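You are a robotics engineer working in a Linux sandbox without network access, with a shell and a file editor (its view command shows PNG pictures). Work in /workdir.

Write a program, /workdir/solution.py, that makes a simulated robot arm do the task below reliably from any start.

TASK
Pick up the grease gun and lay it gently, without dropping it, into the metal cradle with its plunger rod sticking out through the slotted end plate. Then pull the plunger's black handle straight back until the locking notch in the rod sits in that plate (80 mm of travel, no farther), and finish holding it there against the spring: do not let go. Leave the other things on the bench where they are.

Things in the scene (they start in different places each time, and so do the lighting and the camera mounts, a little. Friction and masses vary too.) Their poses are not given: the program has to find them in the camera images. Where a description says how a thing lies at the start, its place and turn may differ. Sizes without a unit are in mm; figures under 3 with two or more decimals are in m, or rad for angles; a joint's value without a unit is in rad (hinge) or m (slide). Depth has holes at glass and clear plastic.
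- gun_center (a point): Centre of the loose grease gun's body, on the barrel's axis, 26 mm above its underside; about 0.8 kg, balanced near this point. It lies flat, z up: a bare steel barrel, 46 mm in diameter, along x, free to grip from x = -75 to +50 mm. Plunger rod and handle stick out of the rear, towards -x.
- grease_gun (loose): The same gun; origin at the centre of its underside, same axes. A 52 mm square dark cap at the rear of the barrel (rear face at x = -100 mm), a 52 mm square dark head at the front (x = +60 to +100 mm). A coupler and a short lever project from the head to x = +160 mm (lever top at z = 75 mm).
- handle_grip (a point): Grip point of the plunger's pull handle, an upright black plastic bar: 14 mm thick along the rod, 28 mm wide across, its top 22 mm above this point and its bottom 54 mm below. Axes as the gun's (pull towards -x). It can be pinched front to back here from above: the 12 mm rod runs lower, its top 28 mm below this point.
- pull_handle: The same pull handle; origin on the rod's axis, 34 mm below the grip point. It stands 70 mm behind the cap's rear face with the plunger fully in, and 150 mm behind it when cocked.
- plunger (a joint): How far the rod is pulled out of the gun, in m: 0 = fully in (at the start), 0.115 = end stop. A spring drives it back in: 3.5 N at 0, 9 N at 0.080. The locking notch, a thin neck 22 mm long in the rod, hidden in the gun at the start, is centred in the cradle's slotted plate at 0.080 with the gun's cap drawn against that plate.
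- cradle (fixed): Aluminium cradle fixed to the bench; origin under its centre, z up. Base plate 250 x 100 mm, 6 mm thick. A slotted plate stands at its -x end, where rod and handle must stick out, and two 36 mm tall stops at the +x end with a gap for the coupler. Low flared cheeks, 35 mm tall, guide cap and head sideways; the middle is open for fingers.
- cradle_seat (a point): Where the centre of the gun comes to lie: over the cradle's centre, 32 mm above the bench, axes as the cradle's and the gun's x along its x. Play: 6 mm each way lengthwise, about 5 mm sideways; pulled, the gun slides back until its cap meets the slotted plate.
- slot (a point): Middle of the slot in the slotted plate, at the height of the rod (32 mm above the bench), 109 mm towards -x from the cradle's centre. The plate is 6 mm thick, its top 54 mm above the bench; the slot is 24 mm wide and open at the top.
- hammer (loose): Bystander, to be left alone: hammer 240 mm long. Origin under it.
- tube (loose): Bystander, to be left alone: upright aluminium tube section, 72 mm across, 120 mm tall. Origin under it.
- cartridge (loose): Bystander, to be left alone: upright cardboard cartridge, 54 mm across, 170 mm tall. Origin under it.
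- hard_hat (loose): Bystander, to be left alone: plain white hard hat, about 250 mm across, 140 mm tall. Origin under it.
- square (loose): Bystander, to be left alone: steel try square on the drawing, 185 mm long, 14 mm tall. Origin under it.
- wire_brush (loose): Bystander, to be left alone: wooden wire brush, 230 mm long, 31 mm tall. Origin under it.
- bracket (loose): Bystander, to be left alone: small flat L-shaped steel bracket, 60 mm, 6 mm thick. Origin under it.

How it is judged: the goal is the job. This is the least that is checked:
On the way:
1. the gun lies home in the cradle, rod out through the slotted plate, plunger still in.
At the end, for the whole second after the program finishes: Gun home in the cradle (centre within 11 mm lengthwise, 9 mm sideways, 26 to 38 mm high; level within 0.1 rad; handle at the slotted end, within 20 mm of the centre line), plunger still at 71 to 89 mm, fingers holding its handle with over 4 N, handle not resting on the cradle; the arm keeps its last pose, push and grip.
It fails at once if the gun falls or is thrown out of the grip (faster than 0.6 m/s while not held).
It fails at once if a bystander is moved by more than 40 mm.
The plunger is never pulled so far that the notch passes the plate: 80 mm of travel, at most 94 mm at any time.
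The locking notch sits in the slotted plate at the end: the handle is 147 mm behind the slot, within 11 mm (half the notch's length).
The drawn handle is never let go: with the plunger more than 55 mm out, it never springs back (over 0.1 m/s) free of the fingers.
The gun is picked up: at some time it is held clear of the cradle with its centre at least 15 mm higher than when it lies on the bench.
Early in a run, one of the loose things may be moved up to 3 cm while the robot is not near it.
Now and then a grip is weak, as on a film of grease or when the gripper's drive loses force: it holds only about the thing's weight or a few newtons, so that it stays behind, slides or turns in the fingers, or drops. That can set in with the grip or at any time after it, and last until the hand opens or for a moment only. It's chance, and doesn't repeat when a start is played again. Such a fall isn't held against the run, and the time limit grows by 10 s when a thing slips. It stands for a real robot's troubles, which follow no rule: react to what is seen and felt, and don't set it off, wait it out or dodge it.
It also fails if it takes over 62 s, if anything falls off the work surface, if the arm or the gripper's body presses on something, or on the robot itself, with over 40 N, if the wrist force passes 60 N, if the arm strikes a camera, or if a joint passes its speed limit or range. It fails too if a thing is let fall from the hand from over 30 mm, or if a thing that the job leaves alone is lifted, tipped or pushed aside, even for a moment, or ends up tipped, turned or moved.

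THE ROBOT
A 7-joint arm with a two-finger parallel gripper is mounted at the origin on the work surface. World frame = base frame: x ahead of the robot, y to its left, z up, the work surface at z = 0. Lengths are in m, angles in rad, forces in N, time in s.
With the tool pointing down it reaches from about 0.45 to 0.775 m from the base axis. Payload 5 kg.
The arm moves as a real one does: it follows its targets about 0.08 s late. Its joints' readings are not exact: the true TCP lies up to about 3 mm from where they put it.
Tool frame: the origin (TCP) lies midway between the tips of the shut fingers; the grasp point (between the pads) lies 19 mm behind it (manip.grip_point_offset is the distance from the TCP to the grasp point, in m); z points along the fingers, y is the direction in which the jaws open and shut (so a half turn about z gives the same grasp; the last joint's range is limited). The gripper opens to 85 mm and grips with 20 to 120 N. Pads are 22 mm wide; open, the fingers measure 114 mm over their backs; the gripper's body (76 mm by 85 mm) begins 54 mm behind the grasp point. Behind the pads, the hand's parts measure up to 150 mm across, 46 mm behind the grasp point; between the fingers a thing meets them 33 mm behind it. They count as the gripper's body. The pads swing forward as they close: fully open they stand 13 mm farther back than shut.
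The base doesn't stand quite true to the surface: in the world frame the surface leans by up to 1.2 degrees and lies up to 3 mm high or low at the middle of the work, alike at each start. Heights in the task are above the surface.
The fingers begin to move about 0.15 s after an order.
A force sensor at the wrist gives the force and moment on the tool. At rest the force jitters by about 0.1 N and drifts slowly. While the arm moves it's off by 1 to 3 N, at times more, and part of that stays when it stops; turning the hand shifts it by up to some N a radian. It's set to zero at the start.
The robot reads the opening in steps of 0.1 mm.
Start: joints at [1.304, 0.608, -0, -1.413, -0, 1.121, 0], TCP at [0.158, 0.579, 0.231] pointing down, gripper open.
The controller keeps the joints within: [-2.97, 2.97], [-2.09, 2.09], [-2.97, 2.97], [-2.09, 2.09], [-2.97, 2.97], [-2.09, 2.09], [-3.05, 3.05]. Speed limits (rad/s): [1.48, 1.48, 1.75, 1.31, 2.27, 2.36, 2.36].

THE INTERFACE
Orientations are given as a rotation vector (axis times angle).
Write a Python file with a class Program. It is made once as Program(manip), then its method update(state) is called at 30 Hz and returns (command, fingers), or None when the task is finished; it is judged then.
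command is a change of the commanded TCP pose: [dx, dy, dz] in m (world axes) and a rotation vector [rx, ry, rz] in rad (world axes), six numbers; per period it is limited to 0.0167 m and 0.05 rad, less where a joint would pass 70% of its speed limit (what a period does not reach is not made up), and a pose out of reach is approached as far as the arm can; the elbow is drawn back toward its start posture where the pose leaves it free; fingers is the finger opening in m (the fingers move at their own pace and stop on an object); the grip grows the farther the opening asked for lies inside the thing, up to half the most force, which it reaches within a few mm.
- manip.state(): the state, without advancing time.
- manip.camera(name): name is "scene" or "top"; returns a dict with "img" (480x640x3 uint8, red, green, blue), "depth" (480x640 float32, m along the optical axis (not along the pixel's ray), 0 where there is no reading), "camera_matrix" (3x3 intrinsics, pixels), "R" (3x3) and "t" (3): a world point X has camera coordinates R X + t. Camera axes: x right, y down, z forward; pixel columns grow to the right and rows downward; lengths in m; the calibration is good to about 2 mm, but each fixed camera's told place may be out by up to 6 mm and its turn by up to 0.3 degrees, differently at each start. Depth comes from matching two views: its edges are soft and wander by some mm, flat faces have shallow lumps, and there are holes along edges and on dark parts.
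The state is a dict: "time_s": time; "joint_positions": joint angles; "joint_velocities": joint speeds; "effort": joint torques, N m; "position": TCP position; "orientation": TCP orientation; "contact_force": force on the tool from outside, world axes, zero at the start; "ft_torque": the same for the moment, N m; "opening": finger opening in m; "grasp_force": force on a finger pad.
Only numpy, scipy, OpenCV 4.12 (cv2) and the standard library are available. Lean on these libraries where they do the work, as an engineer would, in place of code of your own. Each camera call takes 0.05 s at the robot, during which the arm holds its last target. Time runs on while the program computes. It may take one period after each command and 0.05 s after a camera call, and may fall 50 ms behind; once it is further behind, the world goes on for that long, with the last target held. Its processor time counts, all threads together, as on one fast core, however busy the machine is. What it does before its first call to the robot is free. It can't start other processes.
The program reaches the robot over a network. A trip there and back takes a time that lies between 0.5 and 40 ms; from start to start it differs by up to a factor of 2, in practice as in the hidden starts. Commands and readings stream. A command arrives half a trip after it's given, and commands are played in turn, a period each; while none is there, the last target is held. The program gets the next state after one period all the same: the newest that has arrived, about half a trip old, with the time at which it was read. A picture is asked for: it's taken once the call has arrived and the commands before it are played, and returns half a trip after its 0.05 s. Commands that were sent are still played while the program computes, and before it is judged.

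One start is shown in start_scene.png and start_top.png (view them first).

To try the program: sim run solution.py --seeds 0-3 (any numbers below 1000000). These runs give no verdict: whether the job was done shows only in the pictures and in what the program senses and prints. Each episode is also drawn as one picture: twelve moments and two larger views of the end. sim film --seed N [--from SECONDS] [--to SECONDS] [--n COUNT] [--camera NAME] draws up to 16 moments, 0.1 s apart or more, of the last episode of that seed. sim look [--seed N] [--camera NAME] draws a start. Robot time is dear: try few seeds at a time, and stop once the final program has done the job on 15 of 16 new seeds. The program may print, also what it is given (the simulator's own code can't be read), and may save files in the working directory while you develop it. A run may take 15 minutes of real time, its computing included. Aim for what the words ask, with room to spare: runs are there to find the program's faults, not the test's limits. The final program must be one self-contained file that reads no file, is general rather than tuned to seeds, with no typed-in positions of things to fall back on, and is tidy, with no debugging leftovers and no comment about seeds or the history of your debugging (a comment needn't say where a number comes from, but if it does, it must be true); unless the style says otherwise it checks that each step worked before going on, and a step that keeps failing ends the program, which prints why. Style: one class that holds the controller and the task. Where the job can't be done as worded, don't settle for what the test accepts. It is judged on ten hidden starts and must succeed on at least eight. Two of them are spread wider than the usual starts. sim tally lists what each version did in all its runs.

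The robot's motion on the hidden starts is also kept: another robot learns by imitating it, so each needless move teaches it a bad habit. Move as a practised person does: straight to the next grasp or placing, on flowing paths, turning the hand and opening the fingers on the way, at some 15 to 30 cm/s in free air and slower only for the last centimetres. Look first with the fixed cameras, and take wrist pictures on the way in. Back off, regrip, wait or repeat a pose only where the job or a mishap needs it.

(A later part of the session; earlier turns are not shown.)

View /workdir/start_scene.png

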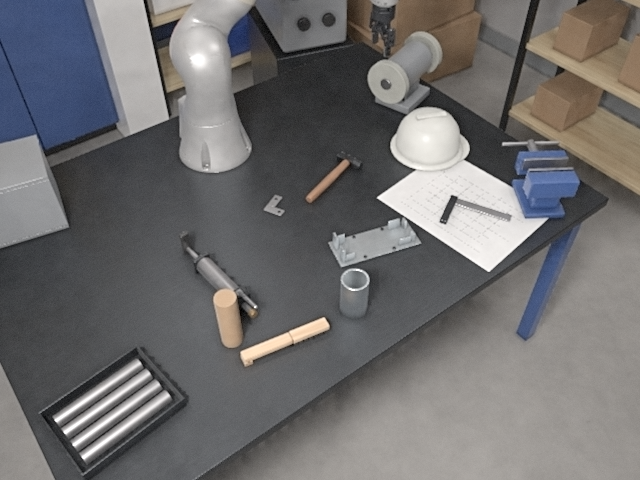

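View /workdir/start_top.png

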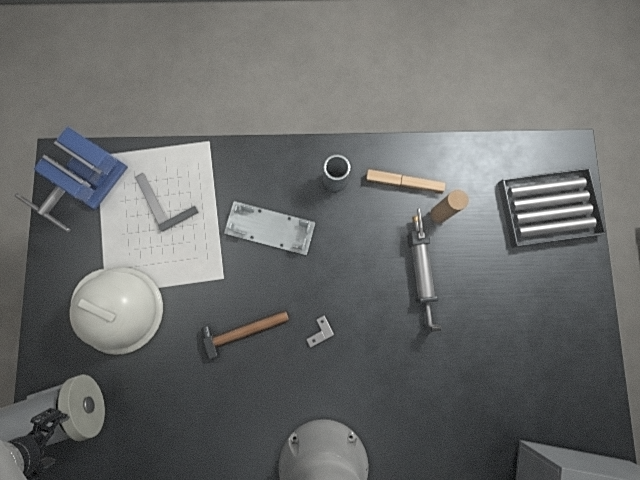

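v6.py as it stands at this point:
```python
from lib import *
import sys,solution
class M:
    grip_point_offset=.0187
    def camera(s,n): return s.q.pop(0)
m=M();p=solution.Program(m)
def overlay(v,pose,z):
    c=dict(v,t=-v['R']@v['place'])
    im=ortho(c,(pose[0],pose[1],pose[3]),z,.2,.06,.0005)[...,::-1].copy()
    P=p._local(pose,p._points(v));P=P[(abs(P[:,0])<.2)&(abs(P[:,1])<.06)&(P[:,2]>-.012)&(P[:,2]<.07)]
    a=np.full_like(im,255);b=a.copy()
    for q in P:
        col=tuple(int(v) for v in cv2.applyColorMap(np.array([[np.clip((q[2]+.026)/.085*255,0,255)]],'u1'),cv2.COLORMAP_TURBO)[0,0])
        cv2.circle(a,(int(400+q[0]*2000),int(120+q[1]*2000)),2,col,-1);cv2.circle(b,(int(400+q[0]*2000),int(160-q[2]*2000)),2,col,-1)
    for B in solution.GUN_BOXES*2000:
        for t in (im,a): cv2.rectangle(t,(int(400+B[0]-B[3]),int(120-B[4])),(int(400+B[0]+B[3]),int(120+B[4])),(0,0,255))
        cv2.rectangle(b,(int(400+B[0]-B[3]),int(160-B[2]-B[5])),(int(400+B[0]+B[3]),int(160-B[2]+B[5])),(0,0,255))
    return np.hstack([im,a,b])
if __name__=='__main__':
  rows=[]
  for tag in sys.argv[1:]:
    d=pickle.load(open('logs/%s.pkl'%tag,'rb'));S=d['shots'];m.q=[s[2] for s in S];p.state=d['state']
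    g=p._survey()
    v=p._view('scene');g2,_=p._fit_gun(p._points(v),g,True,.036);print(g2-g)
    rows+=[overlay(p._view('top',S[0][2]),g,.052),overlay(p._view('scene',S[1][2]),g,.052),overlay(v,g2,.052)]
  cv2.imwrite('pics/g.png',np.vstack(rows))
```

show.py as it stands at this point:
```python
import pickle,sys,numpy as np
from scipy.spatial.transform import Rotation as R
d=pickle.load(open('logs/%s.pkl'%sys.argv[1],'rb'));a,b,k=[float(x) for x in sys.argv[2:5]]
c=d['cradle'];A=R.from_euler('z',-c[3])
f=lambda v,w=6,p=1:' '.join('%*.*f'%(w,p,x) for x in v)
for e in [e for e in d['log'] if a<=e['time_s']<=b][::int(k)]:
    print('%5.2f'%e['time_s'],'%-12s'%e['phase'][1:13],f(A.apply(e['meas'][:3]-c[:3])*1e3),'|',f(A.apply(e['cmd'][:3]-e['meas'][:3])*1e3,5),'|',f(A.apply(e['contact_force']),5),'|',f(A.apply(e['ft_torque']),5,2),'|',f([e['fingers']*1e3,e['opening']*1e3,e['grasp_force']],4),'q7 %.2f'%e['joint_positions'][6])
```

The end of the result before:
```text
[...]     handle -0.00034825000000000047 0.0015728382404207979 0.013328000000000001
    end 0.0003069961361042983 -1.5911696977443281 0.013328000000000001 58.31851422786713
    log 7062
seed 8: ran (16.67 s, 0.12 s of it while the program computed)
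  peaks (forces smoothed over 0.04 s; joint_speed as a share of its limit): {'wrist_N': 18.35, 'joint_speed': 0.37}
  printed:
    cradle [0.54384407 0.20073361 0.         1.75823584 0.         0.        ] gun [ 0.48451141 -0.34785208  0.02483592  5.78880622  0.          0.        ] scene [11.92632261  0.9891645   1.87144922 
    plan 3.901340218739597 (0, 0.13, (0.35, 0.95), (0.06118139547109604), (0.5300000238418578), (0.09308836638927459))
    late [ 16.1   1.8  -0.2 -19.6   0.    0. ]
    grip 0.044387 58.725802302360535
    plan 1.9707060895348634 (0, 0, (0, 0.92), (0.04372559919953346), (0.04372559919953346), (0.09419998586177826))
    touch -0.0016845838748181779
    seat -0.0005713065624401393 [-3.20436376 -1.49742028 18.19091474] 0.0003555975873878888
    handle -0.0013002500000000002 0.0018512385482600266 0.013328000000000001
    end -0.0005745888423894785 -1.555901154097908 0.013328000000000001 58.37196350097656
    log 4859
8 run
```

```bash
cd /workdir; python3 v6.py 0812 7110 | grep -v dir; sim film --seed 6 --from 5 --to 9.07 --n 12; python3 show.py 7435 8.3 10.1 1 | tail -32
```

View /workdir/pics/g.png

```text
cradle [0.5956 0.115  0.     1.4281 0.     0.    ] gun [ 0.4162 -0.2469  0.0256  0.7602  0.      0.    ] scene [ 0.9709  0.2529  1.8857 -2.3866  0.      0.    ]
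[ 0.0011 -0.0012  0.001  -0.0061  0.      0.    ]
cradle [0.5727 0.2559 0.     1.8735 0.     0.    ] gun [ 0.4244 -0.2316  0.0258  1.1543  0.      0.    ] scene [ 5.2098  3.3709 -1.4454  1.371   0.      0.    ]
[ 0.0203 -0.0134 -0.      0.0069  0.      0.    ]
picture: /workdir/pics/part_0_6.png
 9.06 lay_gun/_sea   -3.2    0.1   39.3 |   0.1  -0.2  -1.2 |  -0.3  -0.3  -8.2 |  0.01  0.02 -0.00 | 34.0 44.1 62.4 q7 -1.22
 9.09 lay_gun/_sea   -3.2    0.1   38.9 |   0.1  -0.2  -1.2 |  -0.3  -0.1  -8.3 |  0.00  0.02  0.00 | 34.0 44.1 62.4 q7 -1.22
 9.12 lay_gun/_sea   -3.2    0.1   38.5 |   0.1  -0.2  -1.2 |  -0.3  -0.4  -8.4 |  0.01  0.02 -0.01 | 34.0 44.1 62.4 q7 -1.22
 9.16 lay_gun/_sea   -3.2    0.1   38.1 |   0.1  -0.2  -1.2 |  -0.6  -0.4  -8.6 |  0.01  0.02 -0.01 | 34.0 44.1 62.4 q7 -1.22
 9.19 lay_gun/_sea   -3.2    0.1   37.7 |   0.1  -0.2  -1.2 |  -0.1  -0.4  -8.7 |  0.00  0.02 -0.00 | 34.0 44.1 62.4 q7 -1.22
 9.22 lay_gun/_sea   -3.2    0.1   37.3 |   0.1  -0.2  -1.2 |  -0.3  -0.5  -9.1 |  0.02  0.02 -0.01 | 34.0 44.1 62.4 q7 -1.22
 9.26 lay_gun/_sea   -3.2    0.1   36.9 |   0.1  -0.2  -1.2 |  -0.1  -0.4  -8.8 |  0.03  0.02 -0.01 | 34.0 44.1 62.4 q7 -1.22
 9.29 lay_gun/_sea   -3.2    0.1   36.5 |   0.1  -0.2  -1.2 |  -0.3  -0.4  -8.4 |  0.02  0.02 -0.01 | 34.0 44.1 62.4 q7 -1.22
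 9.32 lay_gun/_sea   -3.2    0.1   36.1 |   0.1  -0.2  -1.2 |  -0.1  -0.4  -8.3 |  0.00  0.02 -0.01 | 34.0 44.1 62.4 q7 -1.22
 9.36 lay_gun/_sea   -3.2    0.1   35.7 |   0.1  -0.2  -1.2 |   0.0  -0.3  -7.9 |  0.01  0.02  0.00 | 34.0 44.1 62.4 q7 -1.22
 9.39 lay_gun/_sea   -3.2    0.1   35.3 |   0.1  -0.2  -1.2 |  -0.3  -0.2  -8.1 |  0.01  0.02 -0.00 | 34.0 44.1 62.4 q7 -1.22
 9.43 lay_gun/_sea   -3.2    0.1   34.9 |   0.1  -0.2  -1.2 |   0.0  -0.3  -7.8 | -0.03 -0.01 -0.01 | 34.0 44.1 62.4 q7 -1.22
 9.46 lay_gun/_sea   -3.2    0.1   34.7 |   0.1  -0.2   0.0 |  -2.9   6.8  30.5 |  1.51  0.50  0.01 | 34.0 44.1 66.3 q7 -1.22
 9.49 lay_gun/_sea   -3.2    0.0   34.5 |   0.1  -0.1   0.1 |  -4.5  11.1  47.8 |  2.34  0.77  0.01 | 66.0 44.1 68.3 q7 -1.22
 9.53 lay_gun/_sea   -3.2    0.1   34.6 |   0.1  -0.2   0.0 |  -3.9   9.1  32.2 |  1.90  0.64 -0.00 | 66.0 44.1 66.6 q7 -1.22
 9.56 lay_gun/_sea   -3.2    0.0   34.7 |   0.1  -0.1  -0.1 |  -2.3   4.3  14.7 |  1.00  0.36  0.03 | 66.0 44.1 64.7 q7 -1.22
 9.59 lay_gun/_sea   -3.1    0.0   34.8 |   0.0  -0.1  -0.1 |  -2.0   3.9  11.0 |  0.88  0.30  0.04 | 66.0 44.1 64.3 q7 -1.22
 9.62 lay_gun/_sea   -3.1    0.0   34.8 |   0.1  -0.1  -0.1 |  -1.9   3.6  10.7 |  0.82  0.28  0.03 | 66.0 44.1 64.3 q7 -1.22
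 9.66 lay_gun/_sea   -3.1    0.0   34.8 |   0.1  -0.1  -0.1 |  -0.2  -0.9  -6.0 | -0.16 -0.08 -0.01 | 66.0 44.7 41.4 q7 -1.22
 9.69 lay_gun/_sea   -3.1   -0.0   34.7 |   0.0  -0.1  -0.0 |  -0.2  -0.8   0.4 | -0.03 -0.01  0.01 | 66.0 48.8  0.0 q7 -1.22
 9.72 reach_handle   -3.1   -0.1   34.7 |   0.0  -0.0   1.0 |  -0.4   0.0   0.1 |  0.00  0.00 -0.00 | 66.0 53.7  0.0 q7 -1.22
 9.76 reach_handle   -3.1   -0.1   34.7 |   0.0   0.0   2.5 |  -0.3  -0.0   0.0 | -0.01  0.01 -0.01 | 66.0 58.5  0.0 q7 -1.22
 9.79 reach_handle   -3.1   -0.1   34.9 |   0.0  -0.0   4.7 |  -0.5   0.0  -0.8 |  0.01  0.02 -0.00 | 66.0 63.3  0.0 q7 -1.22
 9.82 reach_handle   -3.1   -0.0   35.6 |   0.0  -0.1   7.1 |  -0.6  -0.4  -1.4 |  0.01  0.00 -0.00 | 66.0 65.7  0.0 q7 -1.22
 9.86 reach_handle   -3.1    0.0   36.9 |   0.0  -0.1   9.7 |  -0.1  -0.3  -1.8 |  0.02  0.01 -0.00 | 66.0 65.9  0.0 q7 -1.22
 9.89 reach_handle   -3.1    0.0   38.9 |   0.0  -0.1  12.4 |  -0.4  -0.3  -2.1 |  0.02  0.01 -0.00 | 66.0 66.0  0.0 q7 -1.22
 9.93 reach_handle   -3.1    0.1   41.7 |   0.0  -0.2  15.1 |  -1.4   0.4  -1.5 |  0.02  0.01  0.00 | 66.0 66.0  0.0 q7 -1.22
 9.96 reach_handle   -3.1    0.1   45.3 |   0.0  -0.2  17.8 |  -1.3  -0.4  -1.2 |  0.02 -0.00  0.00 | 66.0 66.0  0.0 q7 -1.22
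 9.99 reach_handle   -3.1    0.1   49.6 |   0.1  -0.2  20.4 |   0.2   0.7  -0.4 |  0.01  0.01  0.00 | 66.0 66.0  0.0 q7 -1.22
10.03 reach_handle   -3.1    0.0   54.8 |   0.0  -0.2  23.1 |   1.0   0.7  -0.4 |  0.02  0.01  0.01 | 66.0 66.0  0.0 q7 -1.22
10.06 reach_handle   -3.1    0.0   60.7 |  -0.0  -0.1  25.8 |  -0.2  -0.3   0.2 |  0.01 -0.00 -0.00 | 66.0 66.0  0.0 q7 -1.22
10.09 reach_handle   -3.1    0.0   67.4 |  -0.1  -0.1  28.5 |  -0.6  -1.3  -0.7 |  0.02  0.00 -0.01 | 40.0 66.0  0.0 q7 -1.22
```

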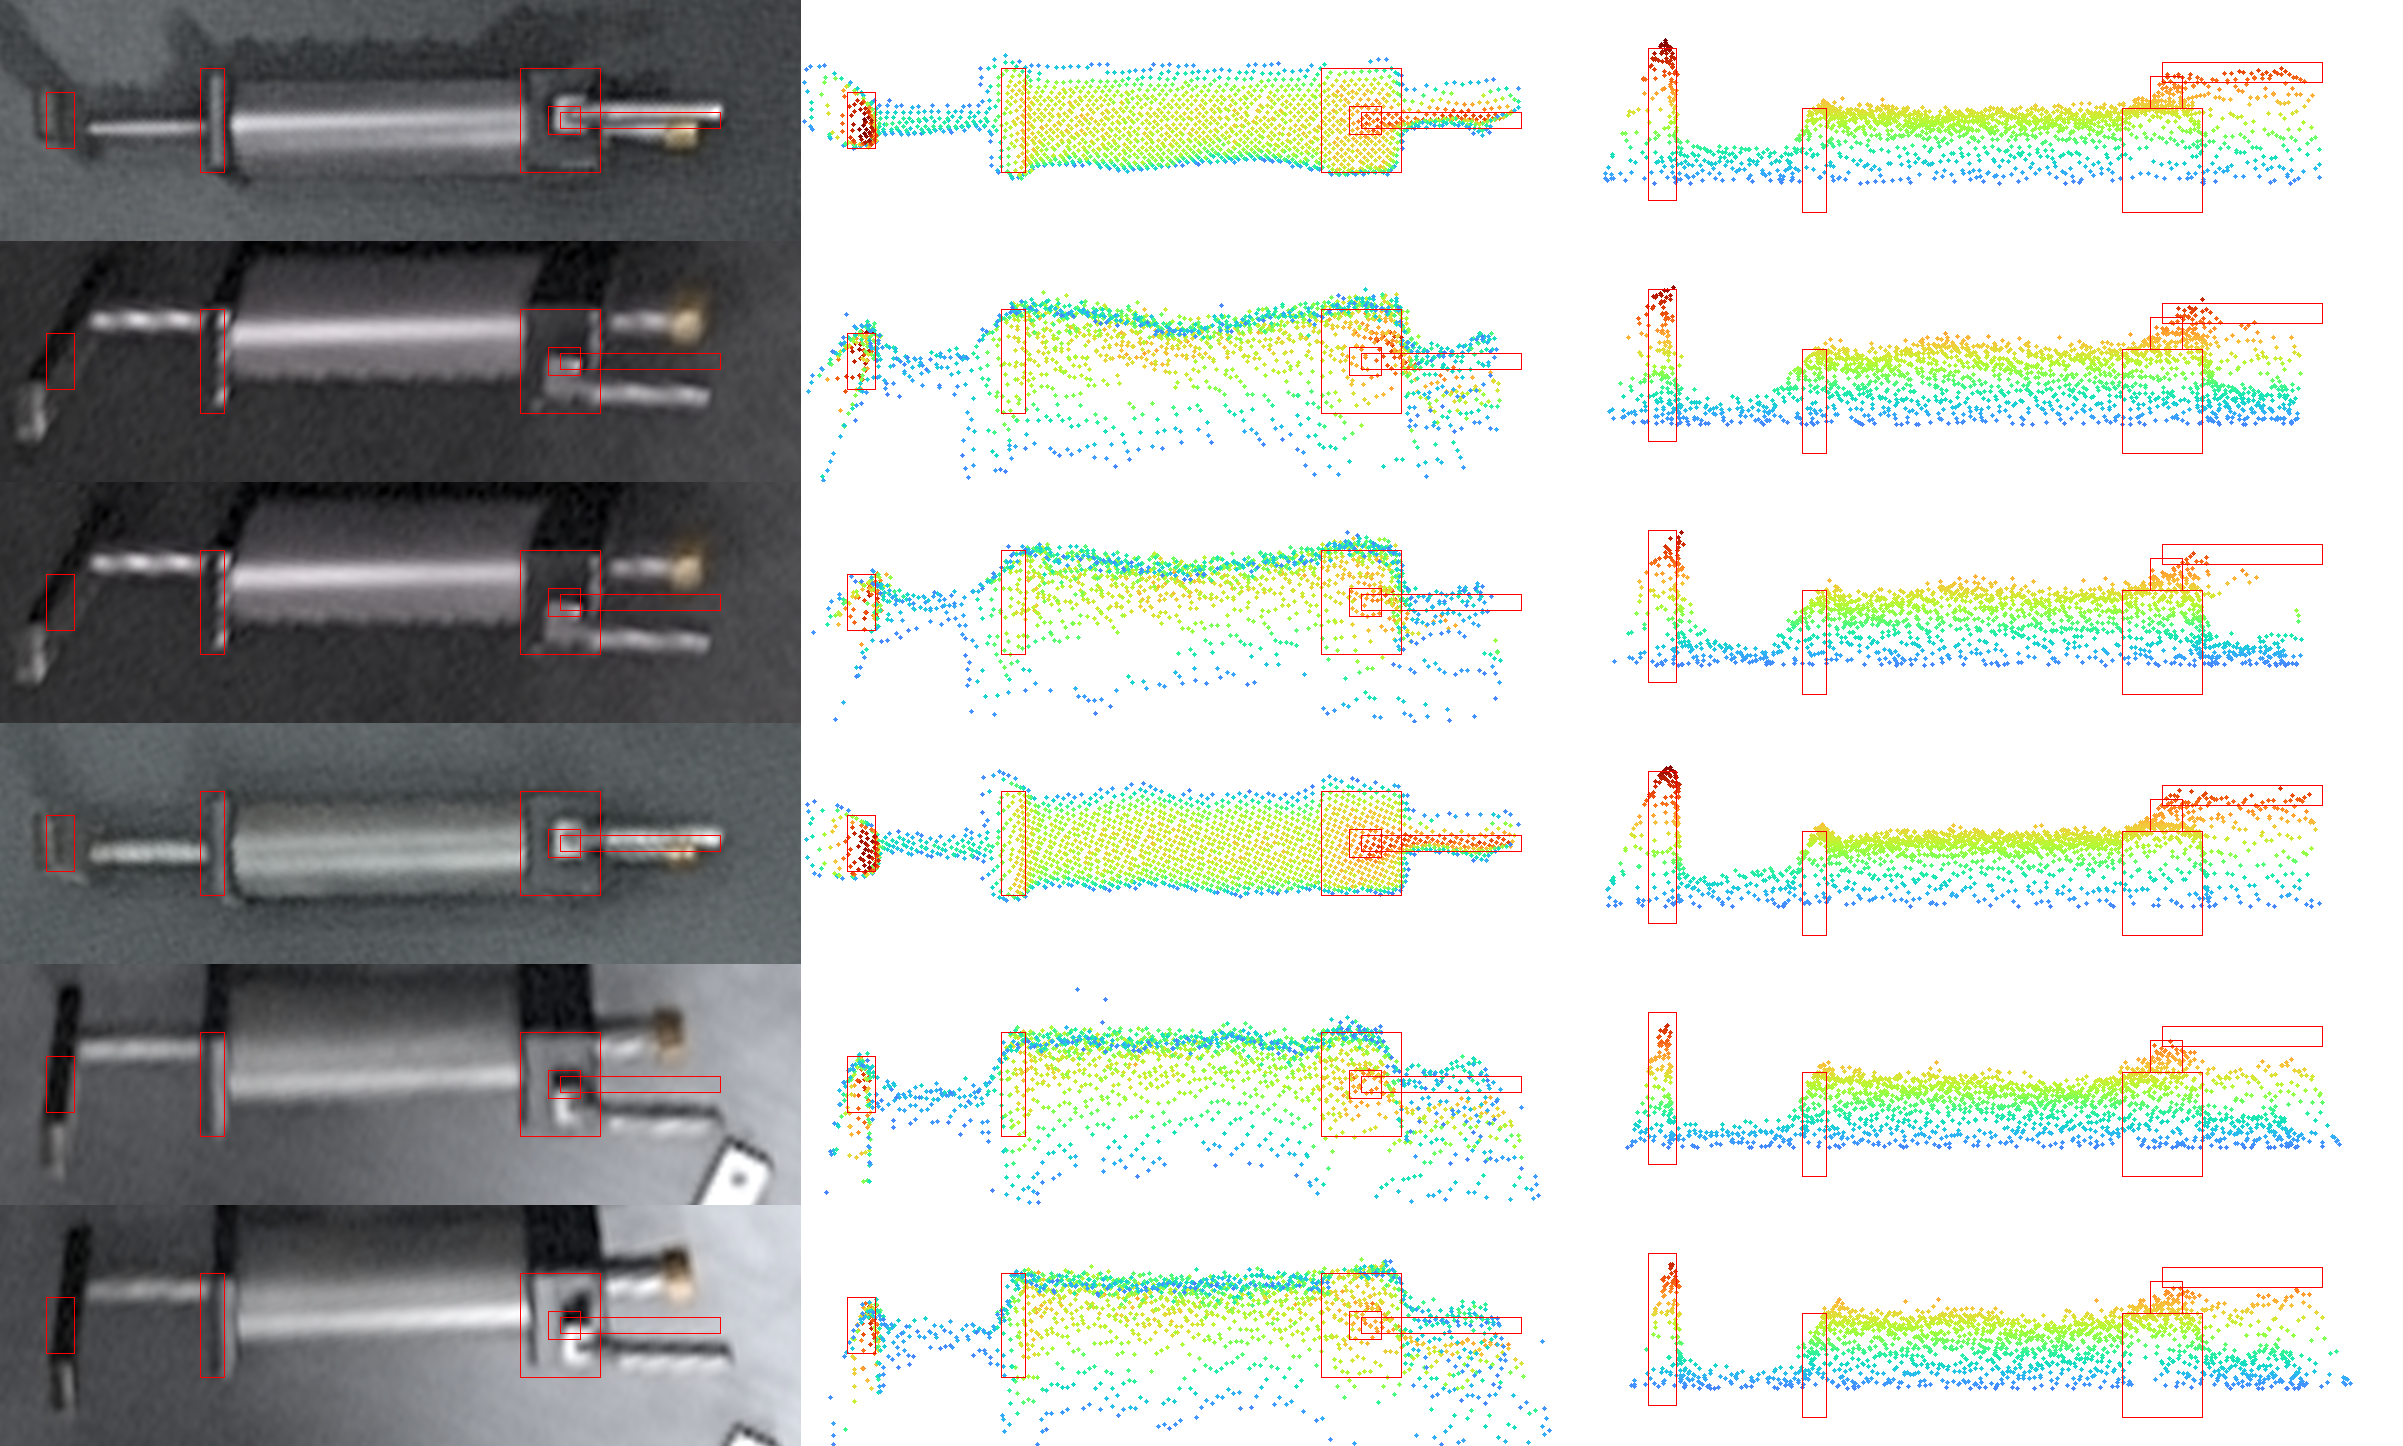

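View /workdir/pics/part_0_6.png

```bash
cd /workdir; python3 show.py 0812 4.3 8.2 3; cat > v7.py <<'E'
from v6 import *
rows=[]
for tag in sys.argv[1:]:
    d=pickle.load(open('logs/%s.pkl'%tag,'rb'));S=d['shots'];m.q=[s[2] for s in S];p.state=d['state']
    g=p._survey()
    n,t,c,cmd=S[3]
    v=p._view('scene',c);L=d['log'];i=[k for k,e in enumerate(L) if e['time_s']>t][0]
    h=L[i]['meas'];guess=np.r_[h[:3]-[0,0,.005],p.cradle[3]+(h[3]-p.cradle[3]+np.pi/2)%np.pi-np.pi/2,0,0]
    P=p._points(v);l=p._local(guess,P);P=P[((abs(l[:,0])>.045))&(P[:,2]>.06)]
    g2,sc=p._fit_gun(P,guess,False,.012);print('HAND',tag,t,L[i]['time_s'],p._local(guess,g2[:3])*1e3,(g2-guess)[3:],round(sc))
    rows+=[overlay(v,g2,g2[2]+.026)]
cv2.imwrite('pics/g.png',np.vstack(rows))
E
python3 v7.py 0812 7110 7435 0648 9247 7062 4859 | grep HAND
```

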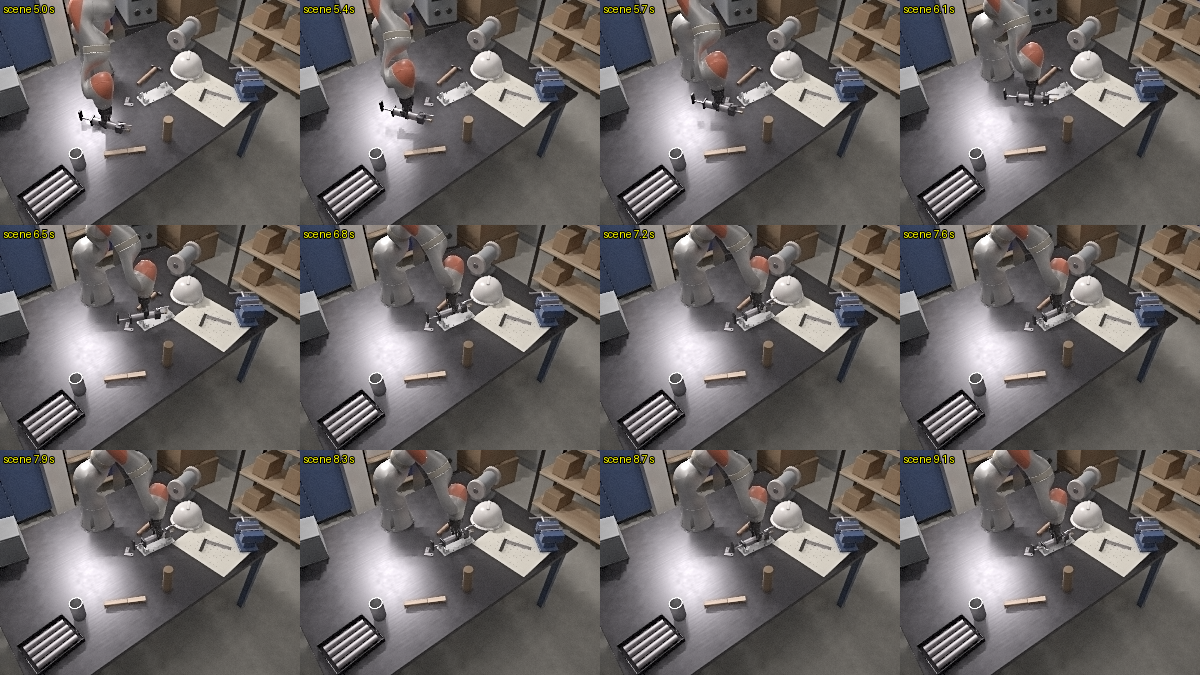

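```text
 4.33 lay_gun/_rea -383.7  126.2   74.3 |  -0.0  -0.0 -20.3 |   0.1  -1.2   0.5 | -0.05 -0.00 -0.01 | 85.0 85.0  0.0 q7 -1.46
 4.42 lay_gun/_rea -383.7  126.2   57.7 |  -0.0  -0.1 -15.3 |   0.2  -2.0   0.3 | -0.06  0.00 -0.00 | 85.0 85.0  0.0 q7 -1.47
 4.53 lay_gun/_rea -383.7  126.2   45.0 |  -0.0  -0.1 -10.3 |  -0.2  -0.1  -0.6 | -0.06  0.02  0.00 | 85.0 85.0  0.0 q7 -1.47
 4.62 lay_gun/_rea -383.6  126.3   36.5 |  -0.1  -0.2  -5.7 |   0.8  -2.1  -0.7 | -0.06 -0.01 -0.01 | 34.0 85.0  0.0 q7 -1.47
 4.72 lay_gun/_gri -383.6  126.3   31.8 |  -0.1  -0.2  -1.2 |   1.2   0.3   1.0 |  0.29 -0.27  0.01 | 34.0 85.0  1.0 q7 -1.46
 4.83 lay_gun/_gri -383.6  126.4   30.6 |  -0.1  -0.2  -0.0 |   1.0   0.3   0.5 |  0.21 -0.20  0.01 | 34.0 77.2  0.7 q7 -1.46
 4.92 lay_gun/_gri -383.6  126.3   30.6 |  -0.1  -0.1   0.0 |   0.9   0.2   1.1 |  0.22 -0.21  0.02 | 34.0 63.4  0.8 q7 -1.46
 5.03 lay_gun/_gri -383.6  126.3   30.6 |  -0.1  -0.1   0.0 |   1.0   0.3   1.3 |  0.22 -0.21  0.02 | 34.0 48.7  0.8 q7 -1.45
 5.12 lay_gun/_car -383.8  125.9   31.1 |   0.1   0.2   4.4 |   0.0  -1.3   7.3 |  0.09 -0.10  0.26 | 34.0 44.4 59.5 q7 -1.45
 5.22 lay_gun/_car -383.6  126.4   34.2 |  -0.1  -0.3  13.1 |  -0.2  -1.0  -9.5 | -0.07 -0.06 -0.01 | 34.0 44.3 61.9 q7 -1.45
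 5.33 lay_gun/_car -383.5  126.5   44.3 |  -0.0  -0.4  21.8 |   0.6  -2.1 -10.0 | -0.11 -0.03  0.00 | 34.0 44.3 61.9 q7 -1.44
 5.42 lay_gun/_car -383.4  126.4   61.4 |   2.2  -1.1  29.6 |  -0.1  -0.6 -10.7 | -0.08  0.00  0.01 | 34.0 44.3 61.9 q7 -1.43
 5.53 lay_gun/_car -381.8  125.7   84.6 |   9.8  -3.4  20.7 |  -1.5  -1.5  -6.2 | -0.04  0.13 -0.01 | 34.0 44.3 61.9 q7 -1.42
 5.62 lay_gun/_car -374.2  122.9  102.0 |  24.2  -7.7   8.6 |  -2.8  -0.3  -5.9 | -0.01  0.25 -0.02 | 34.0 44.3 62.0 q7 -1.41
 5.72 lay_gun/_car -355.8  116.9  109.3 |  32.8 -10.4   1.7 |   0.3  -1.1  -5.2 | -0.01  0.18 -0.02 | 34.0 44.3 62.0 q7 -1.39
 5.83 lay_gun/_car -329.4  108.5  110.8 |  33.4 -10.7   0.2 |  -1.4  -0.8  -4.4 | -0.07 -0.03 -0.01 | 34.0 44.3 61.9 q7 -1.37
 5.92 lay_gun/_car -302.4   99.8  110.8 |  33.3 -10.8   0.2 |  -1.0   0.1  -7.1 | -0.07 -0.03  0.02 | 34.0 44.3 61.9 q7 -1.35
 6.03 lay_gun/_car -275.4   91.1  110.8 |  33.3 -10.8   0.2 |  -1.4  -1.0  -8.4 | -0.06 -0.03  0.00 | 34.0 44.3 61.8 q7 -1.33
 6.12 lay_gun/_car -248.4   82.4  110.8 |  33.3 -10.8   0.2 |   1.2  -0.3  -8.3 | -0.06 -0.04  0.01 | 34.0 44.3 61.8 q7 -1.31
 6.22 lay_gun/_car -221.5   73.7  110.8 |  33.4 -10.8   0.2 |   0.1   0.3  -8.1 | -0.04 -0.04  0.01 | 34.0 44.3 61.8 q7 -1.29
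 6.33 lay_gun/_car -194.5   64.9  110.8 |  33.4 -10.8   0.2 |  -0.4   1.6  -7.9 | -0.03 -0.03  0.02 | 34.0 44.3 61.8 q7 -1.28
 6.42 lay_gun/_car -167.5   56.2  110.8 |  33.4 -10.8   0.2 |  -0.3  -1.1  -9.5 | -0.05 -0.05  0.00 | 34.0 44.3 61.8 q7 -1.26
 6.53 lay_gun/_car -140.6   47.5  110.8 |  33.4 -10.9   0.2 |  -1.3  -2.1  -9.8 | -0.04 -0.04  0.02 | 34.0 44.3 61.8 q7 -1.25
 6.62 lay_gun/_car -113.6   38.7  110.8 |  33.4 -10.8   0.2 |   1.9  -1.8  -7.8 | -0.03 -0.02  0.03 | 34.0 44.3 61.8 q7 -1.24
 6.72 lay_gun/_car  -86.6   30.0  110.8 |  32.5 -10.5   0.2 |  -1.9   0.3  -5.5 |  0.00 -0.01  0.02 | 34.0 44.3 61.8 q7 -1.24
 6.83 lay_gun/_car  -60.3   21.5  110.8 |  28.8  -9.4  -0.1 |  -0.0   0.0  -9.1 | -0.04 -0.12  0.02 | 34.0 44.3 61.9 q7 -1.24
 6.99 lay_gun/_car  -34.7   13.4  110.4 |  22.0  -7.3  -2.2 |  -4.1   1.0  -8.3 |  0.13  0.42 -0.01 | 34.0 44.3 62.0 q7 -1.23
 7.09 lay_gun/_car  -17.2    7.5  108.6 |  16.9  -5.5  -9.0 |   0.1   0.6  -5.9 | -0.05 -0.12  0.03 | 34.0 44.3 61.9 q7 -1.22
 7.19 lay_gun/_car   -2.9    2.9  101.6 |   7.1  -2.3 -13.1 |   2.8   0.2  -5.5 | -0.08 -0.27  0.02 | 34.0 44.3 62.0 q7 -1.21
 7.29 lay_gun/_car    3.3    1.2   90.8 |   2.1  -1.0 -10.2 |   0.4  -0.4  -8.3 | -0.02 -0.14  0.01 | 34.0 44.3 61.9 q7 -1.20
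 7.39 lay_gun/_car    5.1    0.6   82.1 |   0.8  -0.6  -5.5 |  -1.4  -1.3  -9.0 | -0.01 -0.05  0.02 | 34.0 44.3 61.9 q7 -1.20
 7.49 lay_gun/_sea    5.7    0.4   77.1 |  -0.3  -0.4  -1.1 |   0.2  -0.8  -8.6 | -0.00 -0.05  0.02 | 34.0 44.3 61.9 q7 -1.20
 7.59 lay_gun/_sea    5.5    0.3   75.7 |  -1.6  -0.3   0.3 |  -0.3  -0.2  -8.2 |  0.00 -0.05  0.01 | 34.0 44.3 61.9 q7 -1.20
 7.69 lay_gun/_sea    4.2    0.3   75.7 |  -2.1  -0.3   0.3 |  -0.3   0.2  -7.9 |  0.01 -0.05  0.01 | 34.0 44.3 61.9 q7 -1.20
 7.79 lay_gun/_sea    2.5    0.2   75.7 |   1.0  -0.2   0.3 |   4.8   0.1  -7.3 | -0.00 -1.30 -0.05 | 34.0 44.3 61.9 q7 -1.21
 7.89 lay_gun/_sea    2.8    0.1   75.6 |   1.5  -0.1  -5.6 |  -1.1  -0.6  -5.9 | -0.00  0.03  0.05 | 34.0 44.3 62.1 q7 -1.21
 7.99 lay_gun/_sea    4.2    0.1   71.1 |   0.2  -0.1  -7.1 |   0.3  -0.7  -7.9 | -0.01 -0.09  0.00 | 34.0 44.3 62.0 q7 -1.21
 8.09 lay_gun/_sea    4.3    0.2   65.1 |   0.1  -0.2  -7.1 |  -0.3  -0.5  -7.4 |  0.01 -0.03 -0.00 | 34.0 44.3 62.0 q7 -1.21
 8.19 lay_gun/_sea    4.3    0.2   59.1 |   0.1  -0.2  -7.1 |  -0.0  -0.5  -8.0 |  0.01 -0.03  0.01 | 34.0 44.3 62.0 q7 -1.21
HAND 0812 6.825 6.925 [-22.0634  10.1939  -3.2283] [ 0.0232 -0.0158 -0.026 ] 583
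HAND 7110 7.125 7.225 [-9.0283 10.7356 -5.4007] [-0.0456  0.0134  0.0151] 435
HAND 7435 6.7583 6.8583 [-12.4919  -6.0201   3.1769] [-0.0293 -0.0277 -0.0044] 527
HAND 0648 8.125 8.225 [-13.5251   7.0799  -2.6265] [ 0.0576 -0.0098 -0.083 ] 468
HAND 9247 8.7417 8.8417 [-7.4668  5.8302 -0.4565] [-0.0942  0.0185  0.0797] 645
HAND 7062 7.825 7.925 [-6.2049  4.1793 -1.4903] [-0.0412  0.0271  0.1375] 533
HAND 4859 7.9333 8.0333 [-14.9074   6.894   -3.4704] [-0.0203 -0.003   0.0168] 497
```

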